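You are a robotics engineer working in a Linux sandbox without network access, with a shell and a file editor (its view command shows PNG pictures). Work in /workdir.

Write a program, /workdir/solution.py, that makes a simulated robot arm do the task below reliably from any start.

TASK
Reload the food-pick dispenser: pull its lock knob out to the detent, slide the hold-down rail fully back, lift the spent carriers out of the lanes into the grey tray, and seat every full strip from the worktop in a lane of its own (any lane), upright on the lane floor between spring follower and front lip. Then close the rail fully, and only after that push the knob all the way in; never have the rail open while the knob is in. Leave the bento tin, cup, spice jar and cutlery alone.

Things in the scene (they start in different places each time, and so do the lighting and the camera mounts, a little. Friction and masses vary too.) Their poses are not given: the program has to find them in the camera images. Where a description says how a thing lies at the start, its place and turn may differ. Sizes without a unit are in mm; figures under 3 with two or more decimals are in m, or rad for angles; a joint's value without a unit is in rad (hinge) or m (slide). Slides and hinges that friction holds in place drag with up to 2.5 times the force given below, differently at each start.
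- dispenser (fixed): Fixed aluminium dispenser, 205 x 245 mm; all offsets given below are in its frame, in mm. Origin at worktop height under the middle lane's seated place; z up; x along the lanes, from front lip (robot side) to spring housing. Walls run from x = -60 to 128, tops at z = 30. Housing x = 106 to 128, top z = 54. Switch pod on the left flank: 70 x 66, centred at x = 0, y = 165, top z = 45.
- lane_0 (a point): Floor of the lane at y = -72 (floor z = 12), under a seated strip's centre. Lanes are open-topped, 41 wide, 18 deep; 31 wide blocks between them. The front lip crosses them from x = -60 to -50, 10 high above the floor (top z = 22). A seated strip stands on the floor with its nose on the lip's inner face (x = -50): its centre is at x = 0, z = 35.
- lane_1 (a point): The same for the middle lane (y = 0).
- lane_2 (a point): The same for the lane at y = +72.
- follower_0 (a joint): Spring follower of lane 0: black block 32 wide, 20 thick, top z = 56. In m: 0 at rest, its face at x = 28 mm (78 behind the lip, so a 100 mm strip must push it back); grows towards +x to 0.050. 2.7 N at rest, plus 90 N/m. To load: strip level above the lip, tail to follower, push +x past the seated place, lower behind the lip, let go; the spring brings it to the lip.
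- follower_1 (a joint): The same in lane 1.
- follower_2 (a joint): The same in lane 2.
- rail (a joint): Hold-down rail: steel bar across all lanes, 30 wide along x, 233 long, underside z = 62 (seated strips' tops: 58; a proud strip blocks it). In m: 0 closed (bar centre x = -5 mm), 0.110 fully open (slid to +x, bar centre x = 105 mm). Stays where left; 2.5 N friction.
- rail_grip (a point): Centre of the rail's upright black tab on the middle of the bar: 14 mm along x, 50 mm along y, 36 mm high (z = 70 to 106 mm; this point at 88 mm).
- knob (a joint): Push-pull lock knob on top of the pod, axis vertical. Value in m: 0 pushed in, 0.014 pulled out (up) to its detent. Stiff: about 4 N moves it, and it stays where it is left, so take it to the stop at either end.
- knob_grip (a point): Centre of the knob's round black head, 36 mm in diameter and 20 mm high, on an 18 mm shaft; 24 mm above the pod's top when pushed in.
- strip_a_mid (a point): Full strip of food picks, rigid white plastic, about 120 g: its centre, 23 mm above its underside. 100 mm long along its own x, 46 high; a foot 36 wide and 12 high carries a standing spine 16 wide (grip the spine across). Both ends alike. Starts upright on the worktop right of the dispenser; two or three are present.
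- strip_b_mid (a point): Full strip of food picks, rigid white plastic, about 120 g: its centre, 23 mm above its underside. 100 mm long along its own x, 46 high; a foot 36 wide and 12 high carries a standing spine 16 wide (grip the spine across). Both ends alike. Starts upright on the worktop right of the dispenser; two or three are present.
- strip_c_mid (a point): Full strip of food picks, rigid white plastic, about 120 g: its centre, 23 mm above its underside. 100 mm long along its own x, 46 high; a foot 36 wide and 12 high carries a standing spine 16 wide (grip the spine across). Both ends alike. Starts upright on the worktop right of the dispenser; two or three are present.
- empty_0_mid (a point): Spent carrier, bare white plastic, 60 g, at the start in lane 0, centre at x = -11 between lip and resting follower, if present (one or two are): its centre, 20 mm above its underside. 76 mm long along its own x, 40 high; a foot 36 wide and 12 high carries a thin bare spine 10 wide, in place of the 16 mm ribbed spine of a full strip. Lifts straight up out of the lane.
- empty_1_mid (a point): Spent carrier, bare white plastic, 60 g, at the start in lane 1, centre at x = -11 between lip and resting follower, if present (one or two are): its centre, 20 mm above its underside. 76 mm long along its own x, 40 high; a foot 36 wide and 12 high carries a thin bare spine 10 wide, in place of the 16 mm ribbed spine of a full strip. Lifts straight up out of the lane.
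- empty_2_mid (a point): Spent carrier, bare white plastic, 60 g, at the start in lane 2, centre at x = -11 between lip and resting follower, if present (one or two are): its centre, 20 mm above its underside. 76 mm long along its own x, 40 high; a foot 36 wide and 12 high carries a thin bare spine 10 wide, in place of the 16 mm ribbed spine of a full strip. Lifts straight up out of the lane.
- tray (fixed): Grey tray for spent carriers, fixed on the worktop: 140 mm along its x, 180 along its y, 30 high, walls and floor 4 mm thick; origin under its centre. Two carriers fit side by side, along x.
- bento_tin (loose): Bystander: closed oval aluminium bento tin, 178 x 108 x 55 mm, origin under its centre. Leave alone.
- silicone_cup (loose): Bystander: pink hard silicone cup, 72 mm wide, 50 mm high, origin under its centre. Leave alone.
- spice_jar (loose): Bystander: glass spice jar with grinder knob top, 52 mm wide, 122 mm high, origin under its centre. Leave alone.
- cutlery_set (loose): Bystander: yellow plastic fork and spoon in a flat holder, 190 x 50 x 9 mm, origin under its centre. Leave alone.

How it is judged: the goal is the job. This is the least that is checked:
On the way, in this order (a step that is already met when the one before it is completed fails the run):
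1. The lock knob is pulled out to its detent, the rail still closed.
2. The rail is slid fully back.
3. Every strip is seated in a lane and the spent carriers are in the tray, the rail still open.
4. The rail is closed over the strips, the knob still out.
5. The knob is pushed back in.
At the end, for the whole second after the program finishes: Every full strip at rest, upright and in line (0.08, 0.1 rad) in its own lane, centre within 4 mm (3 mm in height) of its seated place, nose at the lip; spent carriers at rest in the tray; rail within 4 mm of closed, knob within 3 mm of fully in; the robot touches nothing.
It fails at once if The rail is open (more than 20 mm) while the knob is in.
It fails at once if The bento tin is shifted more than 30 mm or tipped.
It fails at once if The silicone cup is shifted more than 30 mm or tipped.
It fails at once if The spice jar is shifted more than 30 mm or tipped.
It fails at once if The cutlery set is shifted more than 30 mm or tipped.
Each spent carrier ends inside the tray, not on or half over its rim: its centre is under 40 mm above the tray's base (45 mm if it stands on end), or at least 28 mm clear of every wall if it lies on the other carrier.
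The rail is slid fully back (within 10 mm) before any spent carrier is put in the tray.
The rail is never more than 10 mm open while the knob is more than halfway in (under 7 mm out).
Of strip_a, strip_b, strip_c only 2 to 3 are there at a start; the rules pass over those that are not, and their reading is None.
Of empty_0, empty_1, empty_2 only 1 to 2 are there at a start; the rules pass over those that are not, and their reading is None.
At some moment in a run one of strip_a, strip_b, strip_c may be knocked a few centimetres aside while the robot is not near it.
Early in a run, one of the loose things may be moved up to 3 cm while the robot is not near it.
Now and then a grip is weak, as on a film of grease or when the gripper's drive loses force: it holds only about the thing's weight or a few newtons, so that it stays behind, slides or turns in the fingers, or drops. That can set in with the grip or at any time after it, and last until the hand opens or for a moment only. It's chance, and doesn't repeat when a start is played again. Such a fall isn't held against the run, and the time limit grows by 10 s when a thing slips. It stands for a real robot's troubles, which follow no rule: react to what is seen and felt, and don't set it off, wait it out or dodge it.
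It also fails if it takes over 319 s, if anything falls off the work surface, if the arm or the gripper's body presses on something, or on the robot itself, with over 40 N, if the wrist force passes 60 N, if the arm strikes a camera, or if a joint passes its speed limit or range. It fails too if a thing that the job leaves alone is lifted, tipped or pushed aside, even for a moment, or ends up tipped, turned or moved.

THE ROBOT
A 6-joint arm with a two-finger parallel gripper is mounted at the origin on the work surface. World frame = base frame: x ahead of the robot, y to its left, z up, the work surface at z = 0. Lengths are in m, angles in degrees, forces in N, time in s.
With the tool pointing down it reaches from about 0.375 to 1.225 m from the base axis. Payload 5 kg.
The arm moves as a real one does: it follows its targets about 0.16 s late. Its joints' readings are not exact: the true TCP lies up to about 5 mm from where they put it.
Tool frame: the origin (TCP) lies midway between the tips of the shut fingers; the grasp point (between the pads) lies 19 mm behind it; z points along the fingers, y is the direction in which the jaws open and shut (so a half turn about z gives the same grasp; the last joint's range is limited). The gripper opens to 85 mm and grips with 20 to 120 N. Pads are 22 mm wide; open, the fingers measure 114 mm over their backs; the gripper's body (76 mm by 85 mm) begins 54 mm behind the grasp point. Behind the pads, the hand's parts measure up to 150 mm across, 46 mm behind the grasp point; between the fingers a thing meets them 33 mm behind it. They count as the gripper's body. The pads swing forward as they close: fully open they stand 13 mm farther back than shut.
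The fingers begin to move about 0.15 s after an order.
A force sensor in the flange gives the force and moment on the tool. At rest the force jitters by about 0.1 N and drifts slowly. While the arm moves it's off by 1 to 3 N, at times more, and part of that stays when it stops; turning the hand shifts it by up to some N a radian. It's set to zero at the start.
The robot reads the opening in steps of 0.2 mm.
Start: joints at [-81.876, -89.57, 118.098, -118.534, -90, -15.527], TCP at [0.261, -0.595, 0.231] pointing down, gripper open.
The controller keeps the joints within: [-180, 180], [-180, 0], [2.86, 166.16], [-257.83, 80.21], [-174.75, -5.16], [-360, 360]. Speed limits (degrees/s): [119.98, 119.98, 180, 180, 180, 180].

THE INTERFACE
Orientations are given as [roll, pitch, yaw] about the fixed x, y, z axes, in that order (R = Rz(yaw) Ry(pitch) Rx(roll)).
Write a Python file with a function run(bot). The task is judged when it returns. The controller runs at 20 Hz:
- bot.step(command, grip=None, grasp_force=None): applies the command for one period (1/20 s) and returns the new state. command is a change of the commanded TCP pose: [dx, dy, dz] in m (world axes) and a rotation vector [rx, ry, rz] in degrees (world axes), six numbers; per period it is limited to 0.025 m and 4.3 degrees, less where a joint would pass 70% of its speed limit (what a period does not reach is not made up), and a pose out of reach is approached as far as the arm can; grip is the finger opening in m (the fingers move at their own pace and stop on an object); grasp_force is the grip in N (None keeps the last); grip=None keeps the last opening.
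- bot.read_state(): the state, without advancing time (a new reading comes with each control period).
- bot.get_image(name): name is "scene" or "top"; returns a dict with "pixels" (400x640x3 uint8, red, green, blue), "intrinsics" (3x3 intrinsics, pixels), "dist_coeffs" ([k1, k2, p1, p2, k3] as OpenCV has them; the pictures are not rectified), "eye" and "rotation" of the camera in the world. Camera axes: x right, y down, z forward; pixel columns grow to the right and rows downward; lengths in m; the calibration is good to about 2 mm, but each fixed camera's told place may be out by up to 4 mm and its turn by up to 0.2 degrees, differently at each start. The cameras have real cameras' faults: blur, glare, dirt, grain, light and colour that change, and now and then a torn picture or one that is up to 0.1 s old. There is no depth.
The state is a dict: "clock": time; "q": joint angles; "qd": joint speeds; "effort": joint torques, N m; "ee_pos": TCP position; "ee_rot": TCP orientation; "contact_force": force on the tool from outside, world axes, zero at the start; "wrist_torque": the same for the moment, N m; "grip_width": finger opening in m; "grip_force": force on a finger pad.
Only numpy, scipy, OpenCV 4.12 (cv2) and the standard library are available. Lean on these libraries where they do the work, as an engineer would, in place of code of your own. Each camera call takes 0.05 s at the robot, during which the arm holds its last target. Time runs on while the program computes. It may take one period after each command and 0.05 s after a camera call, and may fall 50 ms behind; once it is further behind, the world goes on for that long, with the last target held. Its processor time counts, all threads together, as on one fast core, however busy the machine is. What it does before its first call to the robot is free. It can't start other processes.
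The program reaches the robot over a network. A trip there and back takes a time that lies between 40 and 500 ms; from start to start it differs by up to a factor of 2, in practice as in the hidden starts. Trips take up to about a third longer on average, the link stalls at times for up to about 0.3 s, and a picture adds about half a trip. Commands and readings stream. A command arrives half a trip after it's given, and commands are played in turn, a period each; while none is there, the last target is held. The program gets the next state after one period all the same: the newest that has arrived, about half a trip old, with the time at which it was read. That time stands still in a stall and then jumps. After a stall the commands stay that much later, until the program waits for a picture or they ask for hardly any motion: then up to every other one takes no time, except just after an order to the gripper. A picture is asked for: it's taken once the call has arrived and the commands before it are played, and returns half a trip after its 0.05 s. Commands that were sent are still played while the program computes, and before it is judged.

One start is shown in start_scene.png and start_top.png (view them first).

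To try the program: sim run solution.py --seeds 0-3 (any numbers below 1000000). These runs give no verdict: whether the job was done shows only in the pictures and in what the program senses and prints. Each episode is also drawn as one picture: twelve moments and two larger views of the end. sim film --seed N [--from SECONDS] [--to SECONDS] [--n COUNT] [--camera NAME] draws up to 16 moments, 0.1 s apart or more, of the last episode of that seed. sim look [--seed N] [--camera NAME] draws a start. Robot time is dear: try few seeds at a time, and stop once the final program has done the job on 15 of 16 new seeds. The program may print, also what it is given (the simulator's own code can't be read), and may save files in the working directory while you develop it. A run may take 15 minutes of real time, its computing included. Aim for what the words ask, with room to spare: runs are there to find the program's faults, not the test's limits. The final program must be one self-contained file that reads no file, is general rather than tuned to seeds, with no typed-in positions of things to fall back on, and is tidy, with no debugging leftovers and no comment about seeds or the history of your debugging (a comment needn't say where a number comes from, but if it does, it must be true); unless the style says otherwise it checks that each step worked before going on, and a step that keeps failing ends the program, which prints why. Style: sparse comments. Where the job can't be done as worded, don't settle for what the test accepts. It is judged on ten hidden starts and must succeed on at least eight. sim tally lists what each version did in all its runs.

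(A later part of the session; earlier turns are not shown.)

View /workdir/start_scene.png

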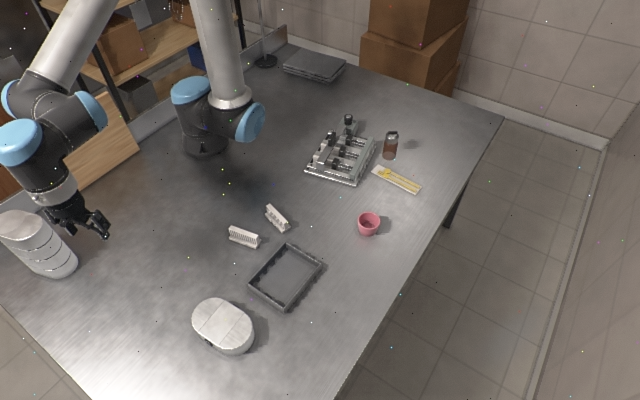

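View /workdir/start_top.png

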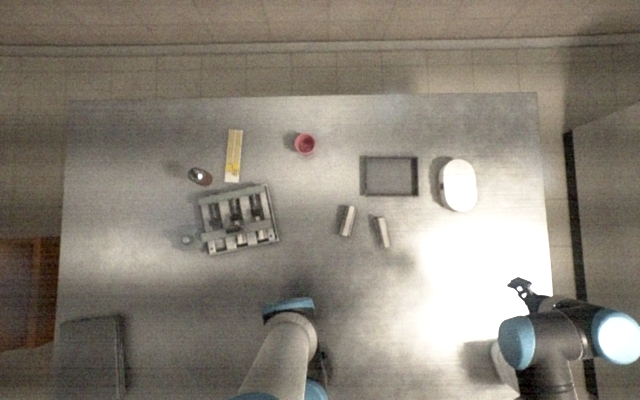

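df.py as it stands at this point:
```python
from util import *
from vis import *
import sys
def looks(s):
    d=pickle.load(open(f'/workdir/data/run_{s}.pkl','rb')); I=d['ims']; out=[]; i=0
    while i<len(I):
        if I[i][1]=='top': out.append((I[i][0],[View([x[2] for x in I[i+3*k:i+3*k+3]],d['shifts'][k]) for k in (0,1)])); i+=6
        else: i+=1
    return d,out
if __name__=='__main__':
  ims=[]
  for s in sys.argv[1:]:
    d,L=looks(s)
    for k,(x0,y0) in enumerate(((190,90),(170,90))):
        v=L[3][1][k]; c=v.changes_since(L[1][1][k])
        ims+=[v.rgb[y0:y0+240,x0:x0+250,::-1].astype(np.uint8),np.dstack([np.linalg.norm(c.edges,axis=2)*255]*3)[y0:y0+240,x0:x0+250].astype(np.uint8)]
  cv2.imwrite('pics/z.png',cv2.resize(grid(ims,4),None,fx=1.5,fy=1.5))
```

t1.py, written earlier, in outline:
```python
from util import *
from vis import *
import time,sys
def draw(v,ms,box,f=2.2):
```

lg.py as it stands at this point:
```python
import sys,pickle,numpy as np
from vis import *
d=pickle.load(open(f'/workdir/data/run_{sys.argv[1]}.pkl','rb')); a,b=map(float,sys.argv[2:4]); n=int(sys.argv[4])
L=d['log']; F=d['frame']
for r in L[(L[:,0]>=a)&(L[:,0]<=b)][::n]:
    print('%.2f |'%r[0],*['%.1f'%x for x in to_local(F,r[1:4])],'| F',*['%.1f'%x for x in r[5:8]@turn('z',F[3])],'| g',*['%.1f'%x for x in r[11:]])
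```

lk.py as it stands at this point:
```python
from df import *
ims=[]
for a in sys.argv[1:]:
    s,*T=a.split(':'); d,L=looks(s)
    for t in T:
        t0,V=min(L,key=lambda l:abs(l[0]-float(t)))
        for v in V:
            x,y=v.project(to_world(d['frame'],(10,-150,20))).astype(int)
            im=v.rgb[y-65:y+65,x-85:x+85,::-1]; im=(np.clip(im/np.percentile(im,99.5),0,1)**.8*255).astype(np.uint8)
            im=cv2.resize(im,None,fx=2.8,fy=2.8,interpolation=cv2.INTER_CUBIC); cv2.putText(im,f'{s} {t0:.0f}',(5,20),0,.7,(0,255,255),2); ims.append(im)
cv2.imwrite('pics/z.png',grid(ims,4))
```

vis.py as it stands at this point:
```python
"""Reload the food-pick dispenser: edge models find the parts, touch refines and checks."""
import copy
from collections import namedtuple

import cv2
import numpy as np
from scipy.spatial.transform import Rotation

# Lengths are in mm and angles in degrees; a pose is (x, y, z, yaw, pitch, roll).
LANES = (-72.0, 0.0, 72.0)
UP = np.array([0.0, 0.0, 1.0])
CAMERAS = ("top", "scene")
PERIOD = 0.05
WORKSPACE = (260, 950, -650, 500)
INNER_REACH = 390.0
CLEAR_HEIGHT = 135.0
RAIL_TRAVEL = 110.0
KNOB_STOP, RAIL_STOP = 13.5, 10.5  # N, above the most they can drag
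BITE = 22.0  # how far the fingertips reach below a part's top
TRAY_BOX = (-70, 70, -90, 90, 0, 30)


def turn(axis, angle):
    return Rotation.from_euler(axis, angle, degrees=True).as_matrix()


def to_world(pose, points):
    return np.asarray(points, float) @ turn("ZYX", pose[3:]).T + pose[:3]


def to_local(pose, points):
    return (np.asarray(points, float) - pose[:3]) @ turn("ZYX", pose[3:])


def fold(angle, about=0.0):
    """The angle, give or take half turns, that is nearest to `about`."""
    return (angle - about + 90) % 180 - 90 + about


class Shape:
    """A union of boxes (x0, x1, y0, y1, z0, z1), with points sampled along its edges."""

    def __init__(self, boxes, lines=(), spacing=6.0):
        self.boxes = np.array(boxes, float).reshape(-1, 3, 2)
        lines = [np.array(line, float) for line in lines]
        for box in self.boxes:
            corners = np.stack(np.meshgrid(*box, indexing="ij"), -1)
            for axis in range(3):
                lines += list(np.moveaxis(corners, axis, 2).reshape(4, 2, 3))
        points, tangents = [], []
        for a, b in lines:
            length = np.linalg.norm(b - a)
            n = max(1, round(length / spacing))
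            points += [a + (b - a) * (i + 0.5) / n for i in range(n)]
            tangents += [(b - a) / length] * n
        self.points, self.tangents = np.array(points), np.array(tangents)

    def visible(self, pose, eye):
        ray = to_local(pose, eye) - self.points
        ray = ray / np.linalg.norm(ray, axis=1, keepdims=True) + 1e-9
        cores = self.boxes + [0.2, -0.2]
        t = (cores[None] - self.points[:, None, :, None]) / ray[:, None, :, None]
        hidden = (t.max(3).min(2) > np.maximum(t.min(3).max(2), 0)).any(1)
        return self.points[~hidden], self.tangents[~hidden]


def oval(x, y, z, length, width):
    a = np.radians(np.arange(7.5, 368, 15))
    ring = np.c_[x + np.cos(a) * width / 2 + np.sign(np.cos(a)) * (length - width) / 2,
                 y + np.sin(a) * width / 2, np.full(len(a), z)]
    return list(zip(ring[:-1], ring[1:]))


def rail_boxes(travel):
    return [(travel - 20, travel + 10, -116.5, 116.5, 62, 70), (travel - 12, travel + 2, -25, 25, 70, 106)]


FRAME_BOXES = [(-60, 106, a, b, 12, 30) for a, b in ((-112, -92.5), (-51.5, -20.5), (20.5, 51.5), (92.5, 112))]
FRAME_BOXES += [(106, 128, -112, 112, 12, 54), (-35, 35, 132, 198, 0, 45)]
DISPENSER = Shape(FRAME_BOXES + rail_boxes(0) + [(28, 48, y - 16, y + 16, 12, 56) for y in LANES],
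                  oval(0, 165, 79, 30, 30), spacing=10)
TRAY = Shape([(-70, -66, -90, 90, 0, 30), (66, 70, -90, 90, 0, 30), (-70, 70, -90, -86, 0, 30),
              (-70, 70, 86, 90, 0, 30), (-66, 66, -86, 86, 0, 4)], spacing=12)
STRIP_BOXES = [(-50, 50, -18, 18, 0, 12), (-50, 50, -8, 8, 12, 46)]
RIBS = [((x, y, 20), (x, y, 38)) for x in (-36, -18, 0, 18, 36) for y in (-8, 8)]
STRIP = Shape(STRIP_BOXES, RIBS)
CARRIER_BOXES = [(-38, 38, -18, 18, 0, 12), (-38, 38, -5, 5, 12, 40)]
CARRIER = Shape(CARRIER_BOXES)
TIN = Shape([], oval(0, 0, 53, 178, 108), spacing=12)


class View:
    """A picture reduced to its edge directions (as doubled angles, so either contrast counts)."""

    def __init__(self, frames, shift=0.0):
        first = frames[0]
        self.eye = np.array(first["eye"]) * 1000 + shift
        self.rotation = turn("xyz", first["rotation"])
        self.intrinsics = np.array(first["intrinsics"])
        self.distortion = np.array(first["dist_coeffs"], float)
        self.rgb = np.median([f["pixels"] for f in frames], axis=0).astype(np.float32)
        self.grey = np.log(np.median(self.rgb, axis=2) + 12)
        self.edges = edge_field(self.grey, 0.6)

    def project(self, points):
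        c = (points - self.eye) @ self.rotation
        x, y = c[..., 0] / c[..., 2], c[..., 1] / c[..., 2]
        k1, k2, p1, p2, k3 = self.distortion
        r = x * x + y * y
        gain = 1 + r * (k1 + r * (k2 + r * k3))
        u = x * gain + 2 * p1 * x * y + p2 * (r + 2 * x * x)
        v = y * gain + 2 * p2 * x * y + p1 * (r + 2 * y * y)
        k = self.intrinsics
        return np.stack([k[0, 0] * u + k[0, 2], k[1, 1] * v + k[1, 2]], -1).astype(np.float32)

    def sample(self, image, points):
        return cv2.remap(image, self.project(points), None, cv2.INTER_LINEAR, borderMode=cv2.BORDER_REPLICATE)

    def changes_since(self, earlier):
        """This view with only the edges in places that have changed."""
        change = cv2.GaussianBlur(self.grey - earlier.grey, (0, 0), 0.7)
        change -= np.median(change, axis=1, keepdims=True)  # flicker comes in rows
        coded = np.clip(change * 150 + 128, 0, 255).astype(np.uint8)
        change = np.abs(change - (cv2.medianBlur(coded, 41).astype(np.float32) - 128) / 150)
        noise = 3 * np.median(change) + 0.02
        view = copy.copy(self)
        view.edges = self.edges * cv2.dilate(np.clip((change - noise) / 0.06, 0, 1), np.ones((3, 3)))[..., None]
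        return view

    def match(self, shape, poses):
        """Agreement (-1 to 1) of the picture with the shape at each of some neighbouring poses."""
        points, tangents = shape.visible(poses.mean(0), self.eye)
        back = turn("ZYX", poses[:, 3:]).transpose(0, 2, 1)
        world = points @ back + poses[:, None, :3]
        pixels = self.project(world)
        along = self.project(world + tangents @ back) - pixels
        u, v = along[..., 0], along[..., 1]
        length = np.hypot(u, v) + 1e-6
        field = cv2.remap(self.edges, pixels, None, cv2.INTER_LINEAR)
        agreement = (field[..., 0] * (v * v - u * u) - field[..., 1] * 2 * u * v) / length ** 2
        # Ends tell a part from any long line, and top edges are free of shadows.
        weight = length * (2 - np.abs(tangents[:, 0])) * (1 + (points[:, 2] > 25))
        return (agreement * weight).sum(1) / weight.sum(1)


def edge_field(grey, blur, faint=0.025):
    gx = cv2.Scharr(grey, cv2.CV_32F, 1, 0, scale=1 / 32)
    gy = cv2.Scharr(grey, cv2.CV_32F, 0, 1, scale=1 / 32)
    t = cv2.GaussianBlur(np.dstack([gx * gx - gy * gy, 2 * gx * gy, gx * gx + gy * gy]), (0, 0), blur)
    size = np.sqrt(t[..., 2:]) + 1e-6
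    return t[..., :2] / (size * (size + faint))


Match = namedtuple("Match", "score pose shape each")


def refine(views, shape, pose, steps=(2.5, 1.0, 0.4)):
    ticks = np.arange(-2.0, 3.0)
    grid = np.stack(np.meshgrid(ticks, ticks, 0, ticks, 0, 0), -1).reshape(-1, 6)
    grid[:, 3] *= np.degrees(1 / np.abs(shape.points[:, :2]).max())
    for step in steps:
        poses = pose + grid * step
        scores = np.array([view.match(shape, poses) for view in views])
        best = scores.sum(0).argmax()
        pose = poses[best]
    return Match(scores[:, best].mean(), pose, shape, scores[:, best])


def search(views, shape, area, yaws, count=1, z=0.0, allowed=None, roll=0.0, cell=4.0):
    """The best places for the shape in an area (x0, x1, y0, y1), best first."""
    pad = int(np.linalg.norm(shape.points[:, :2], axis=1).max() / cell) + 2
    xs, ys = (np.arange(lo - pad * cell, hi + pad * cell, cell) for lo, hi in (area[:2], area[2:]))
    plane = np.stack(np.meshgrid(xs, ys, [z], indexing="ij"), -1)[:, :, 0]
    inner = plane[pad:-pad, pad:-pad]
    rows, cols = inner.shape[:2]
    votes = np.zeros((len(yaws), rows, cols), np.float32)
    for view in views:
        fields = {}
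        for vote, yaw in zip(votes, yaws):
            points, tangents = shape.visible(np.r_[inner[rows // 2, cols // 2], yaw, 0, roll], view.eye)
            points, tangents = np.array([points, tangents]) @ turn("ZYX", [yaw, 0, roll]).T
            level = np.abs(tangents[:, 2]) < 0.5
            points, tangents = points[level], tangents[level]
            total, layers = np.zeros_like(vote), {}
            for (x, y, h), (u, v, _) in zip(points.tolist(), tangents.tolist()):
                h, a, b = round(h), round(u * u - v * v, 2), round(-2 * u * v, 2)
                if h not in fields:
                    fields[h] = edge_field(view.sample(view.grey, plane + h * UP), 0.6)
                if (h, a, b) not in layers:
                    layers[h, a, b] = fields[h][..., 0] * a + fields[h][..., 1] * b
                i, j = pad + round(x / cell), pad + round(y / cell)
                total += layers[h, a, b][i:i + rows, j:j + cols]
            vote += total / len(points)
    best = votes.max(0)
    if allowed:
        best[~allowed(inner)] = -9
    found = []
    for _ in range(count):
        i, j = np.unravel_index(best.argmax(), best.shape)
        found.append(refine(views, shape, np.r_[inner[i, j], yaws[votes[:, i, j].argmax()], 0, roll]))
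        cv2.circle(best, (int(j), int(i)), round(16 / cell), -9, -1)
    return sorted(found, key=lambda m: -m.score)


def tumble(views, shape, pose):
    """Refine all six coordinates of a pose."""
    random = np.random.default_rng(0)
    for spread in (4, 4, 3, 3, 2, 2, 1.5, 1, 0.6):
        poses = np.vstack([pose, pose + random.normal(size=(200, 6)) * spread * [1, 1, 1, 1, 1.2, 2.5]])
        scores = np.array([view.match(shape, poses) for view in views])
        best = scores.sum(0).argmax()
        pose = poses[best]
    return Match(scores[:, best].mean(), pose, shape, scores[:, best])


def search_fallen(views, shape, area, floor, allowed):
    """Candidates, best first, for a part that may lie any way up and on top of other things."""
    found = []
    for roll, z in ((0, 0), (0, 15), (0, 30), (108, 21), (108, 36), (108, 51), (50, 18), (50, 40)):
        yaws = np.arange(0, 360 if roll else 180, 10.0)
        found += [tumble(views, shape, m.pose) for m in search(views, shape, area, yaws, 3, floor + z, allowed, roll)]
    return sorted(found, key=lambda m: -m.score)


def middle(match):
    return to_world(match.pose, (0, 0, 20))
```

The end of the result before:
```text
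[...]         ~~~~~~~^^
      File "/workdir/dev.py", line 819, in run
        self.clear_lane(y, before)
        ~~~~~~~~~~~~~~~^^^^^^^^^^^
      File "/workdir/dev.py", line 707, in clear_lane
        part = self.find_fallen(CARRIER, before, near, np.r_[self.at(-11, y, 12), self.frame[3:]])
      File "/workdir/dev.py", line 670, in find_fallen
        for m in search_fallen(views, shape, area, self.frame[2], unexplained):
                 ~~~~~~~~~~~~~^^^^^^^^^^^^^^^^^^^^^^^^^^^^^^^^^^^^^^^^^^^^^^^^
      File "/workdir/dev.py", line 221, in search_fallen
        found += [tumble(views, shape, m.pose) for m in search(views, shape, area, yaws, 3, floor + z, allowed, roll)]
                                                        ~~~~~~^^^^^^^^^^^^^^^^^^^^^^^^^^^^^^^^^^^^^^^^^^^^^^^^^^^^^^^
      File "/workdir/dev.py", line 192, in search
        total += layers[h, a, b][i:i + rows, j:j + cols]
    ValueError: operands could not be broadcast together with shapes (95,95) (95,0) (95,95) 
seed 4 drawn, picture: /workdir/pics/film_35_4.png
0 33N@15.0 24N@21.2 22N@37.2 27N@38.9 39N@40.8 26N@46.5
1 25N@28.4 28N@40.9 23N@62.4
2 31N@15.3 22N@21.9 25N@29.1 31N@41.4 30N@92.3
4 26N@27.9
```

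```bash
cd /workdir; sed -i 's/pad = int(np.linalg.norm(shape.points\[:, :2\], axis=1)/pad = int(np.linalg.norm(shape.points, axis=1)/' vis.py; sed -i '/except Exception/s/.*/    except Exception: print(traceback.format_exc()[-900:])/' wrap.py
cat > fl.py <<'E'
from df import *
from t1 import draw
import time
ims=[]
for a in sys.argv[1:]:
    s,k,i0,i1=a.split(':'); d,L=looks(s); sh=STRIP if k=='s' else CARRIER
    V=[n.changes_since(o) for n,o in zip(L[int(i1)][1],L[int(i0)][1])]; c=to_world(d['frame'],(0,-110,0)); t=time.process_time()
    M=search_fallen(V,sh,np.repeat(c[:2],2)+[-220,220,-220,220],0,None)
    print(a,'t',time.process_time()-t)
    for m in M[:5]: print('   ',to_local(d['frame'],middle(m)).round(),m.pose[3:].round(),m.each,round(m.score,2))
    for v in V:
        x,y=v.project(middle(M[0])).astype(int)
        ims+=[draw(v,ms,(x-35,x+35,y-30,y+30),6) for ms in ([],M[:1])]
cv2.imwrite('pics/z.png',grid(ims,4))
E
OMP_NUM_THREADS=1 python3 fl.py 0:c:1:-1 1:s:-2:-1 2:s:-2:-1 4:c:1:-1; python3 lg.py 0 35 41.5 6
```

View /workdir/pics/z.png

```text
0:c:1:-1 t 1.4708828520000001
    [ 104. -204.   10.] [350.   2. 109.] [0.48 0.45] 0.47
    [ 104. -198.    0.] [168.  -4. 142.] [0.49 0.43] 0.46
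    [ 104. -203.   15.] [167.   0.   8.] [0.43 0.36] 0.4
    [-9. -2. 40.] [347.  -1. 116.] [0.44 0.18] 0.31
    [-9. -2. 39.] [348.  -0. 114.] [0.44 0.18] 0.31
1:s:-2:-1 t 1.8818782349999998
    [-144. -238.   23.] [146.   2.   1.] [0.48 0.48] 0.48
    [-146. -235.   19.] [147.   2.  -1.] [0.48 0.48] 0.48
    [-133. -251.   40.] [143.   9.   1.] [0.28 0.45] 0.37
    [ 129. -350.   16.] [-16.  20.   3.] [0.   0.06] 0.03
    [  26. -127.   20.] [1. 0. 0.] [0. 0.] 0.0
2:s:-2:-1 t 1.7603644369999998
    [ -26. -183.   10.] [163. -10. 152.] [0.52 0.43] 0.48
    [ -21. -202.   24.] [156.   5. -23.] [0.48 0.45] 0.46
    [ -26. -193.   33.] [158. -10.  -8.] [0.61 0.31] 0.46
    [ -26. -194.   32.] [157.  -6.  -6.] [0.61 0.3 ] 0.46
    [ -26. -184.   15.] [164. -15. 149.] [0.43 0.48] 0.45
4:c:1:-1 t 1.4122878420000005
    [ 121. -145.   20.] [168.  -0.   2.] [0.58 0.56] 0.57
    [ 121. -145.   19.] [168.   0.   0.] [0.57 0.55] 0.56
    [ 120. -145.   13.] [349.   1. 123.] [0.48 0.53] 0.51
    [ 121. -146.   27.] [167.   6.  -3.] [0.57 0.43] 0.5
    [ 121. -142.    6.] [172.  -3. 142.] [0.51 0.4 ] 0.45
35.00 | -4.4 -0.0 80.0 | F -3.1 -9.7 0.2 | g 0.0 23.4 0.0
35.30 | -4.4 -0.0 80.0 | F -5.0 -10.3 3.2 | g 0.0 13.6 26.1
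35.60 | -4.4 -0.0 80.0 | F -5.0 -10.4 3.4 | g 0.0 13.6 26.1
35.90 | -1.7 -0.0 80.0 | F -9.0 -12.0 8.0 | g 0.0 13.6 26.7
36.20 | 8.2 -0.0 80.0 | F -9.0 -13.4 7.6 | g 0.0 13.6 26.7
36.50 | 18.6 0.0 80.0 | F -8.6 -14.4 7.9 | g 0.0 13.6 26.7
36.80 | 29.0 0.0 80.0 | F -8.8 -15.8 8.5 | g 0.0 13.6 26.8
37.10 | 39.5 0.0 80.0 | F -8.4 -17.7 9.1 | g 0.0 13.6 26.9
37.40 | 49.9 0.1 80.0 | F -8.4 -18.5 9.1 | g 0.0 13.6 26.9
37.70 | 60.4 0.1 80.0 | F -8.7 -20.0 9.3 | g 0.0 13.6 27.0
38.00 | 70.8 0.1 80.1 | F -8.7 -20.4 9.3 | g 0.0 13.6 27.0
38.30 | 81.2 0.1 80.1 | F -8.5 -21.6 9.4 | g 0.0 13.6 27.0
38.60 | 91.7 0.1 80.1 | F -9.3 -23.3 9.2 | g 0.0 13.6 27.1
38.90 | 100.5 0.2 80.1 | F -8.3 -24.1 10.0 | g 0.0 13.6 27.0
39.20 | 102.1 0.2 80.1 | F -8.9 -23.6 9.7 | g 0.0 13.6 27.1
39.50 | 102.7 0.2 80.1 | F -9.0 -23.8 10.0 | g 0.0 13.6 27.1
39.80 | 103.3 0.2 80.1 | F -8.9 -23.7 9.8 | g 0.0 13.6 27.1
40.10 | 103.9 0.2 80.1 | F -8.9 -24.0 9.9 | g 0.0 13.6 27.1
40.40 | 104.5 0.2 80.1 | F -8.5 -24.0 10.0 | g 0.0 13.6 27.1
40.70 | 104.9 0.2 80.0 | F -15.9 -25.4 17.7 | g 0.0 13.6 28.2
41.00 | 104.8 0.2 80.1 | F -10.3 -23.1 11.0 | g 0.0 13.6 27.2
41.30 | 104.8 0.2 80.1 | F -10.3 -22.9 11.2 | g 38.0 13.6 27.2
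```

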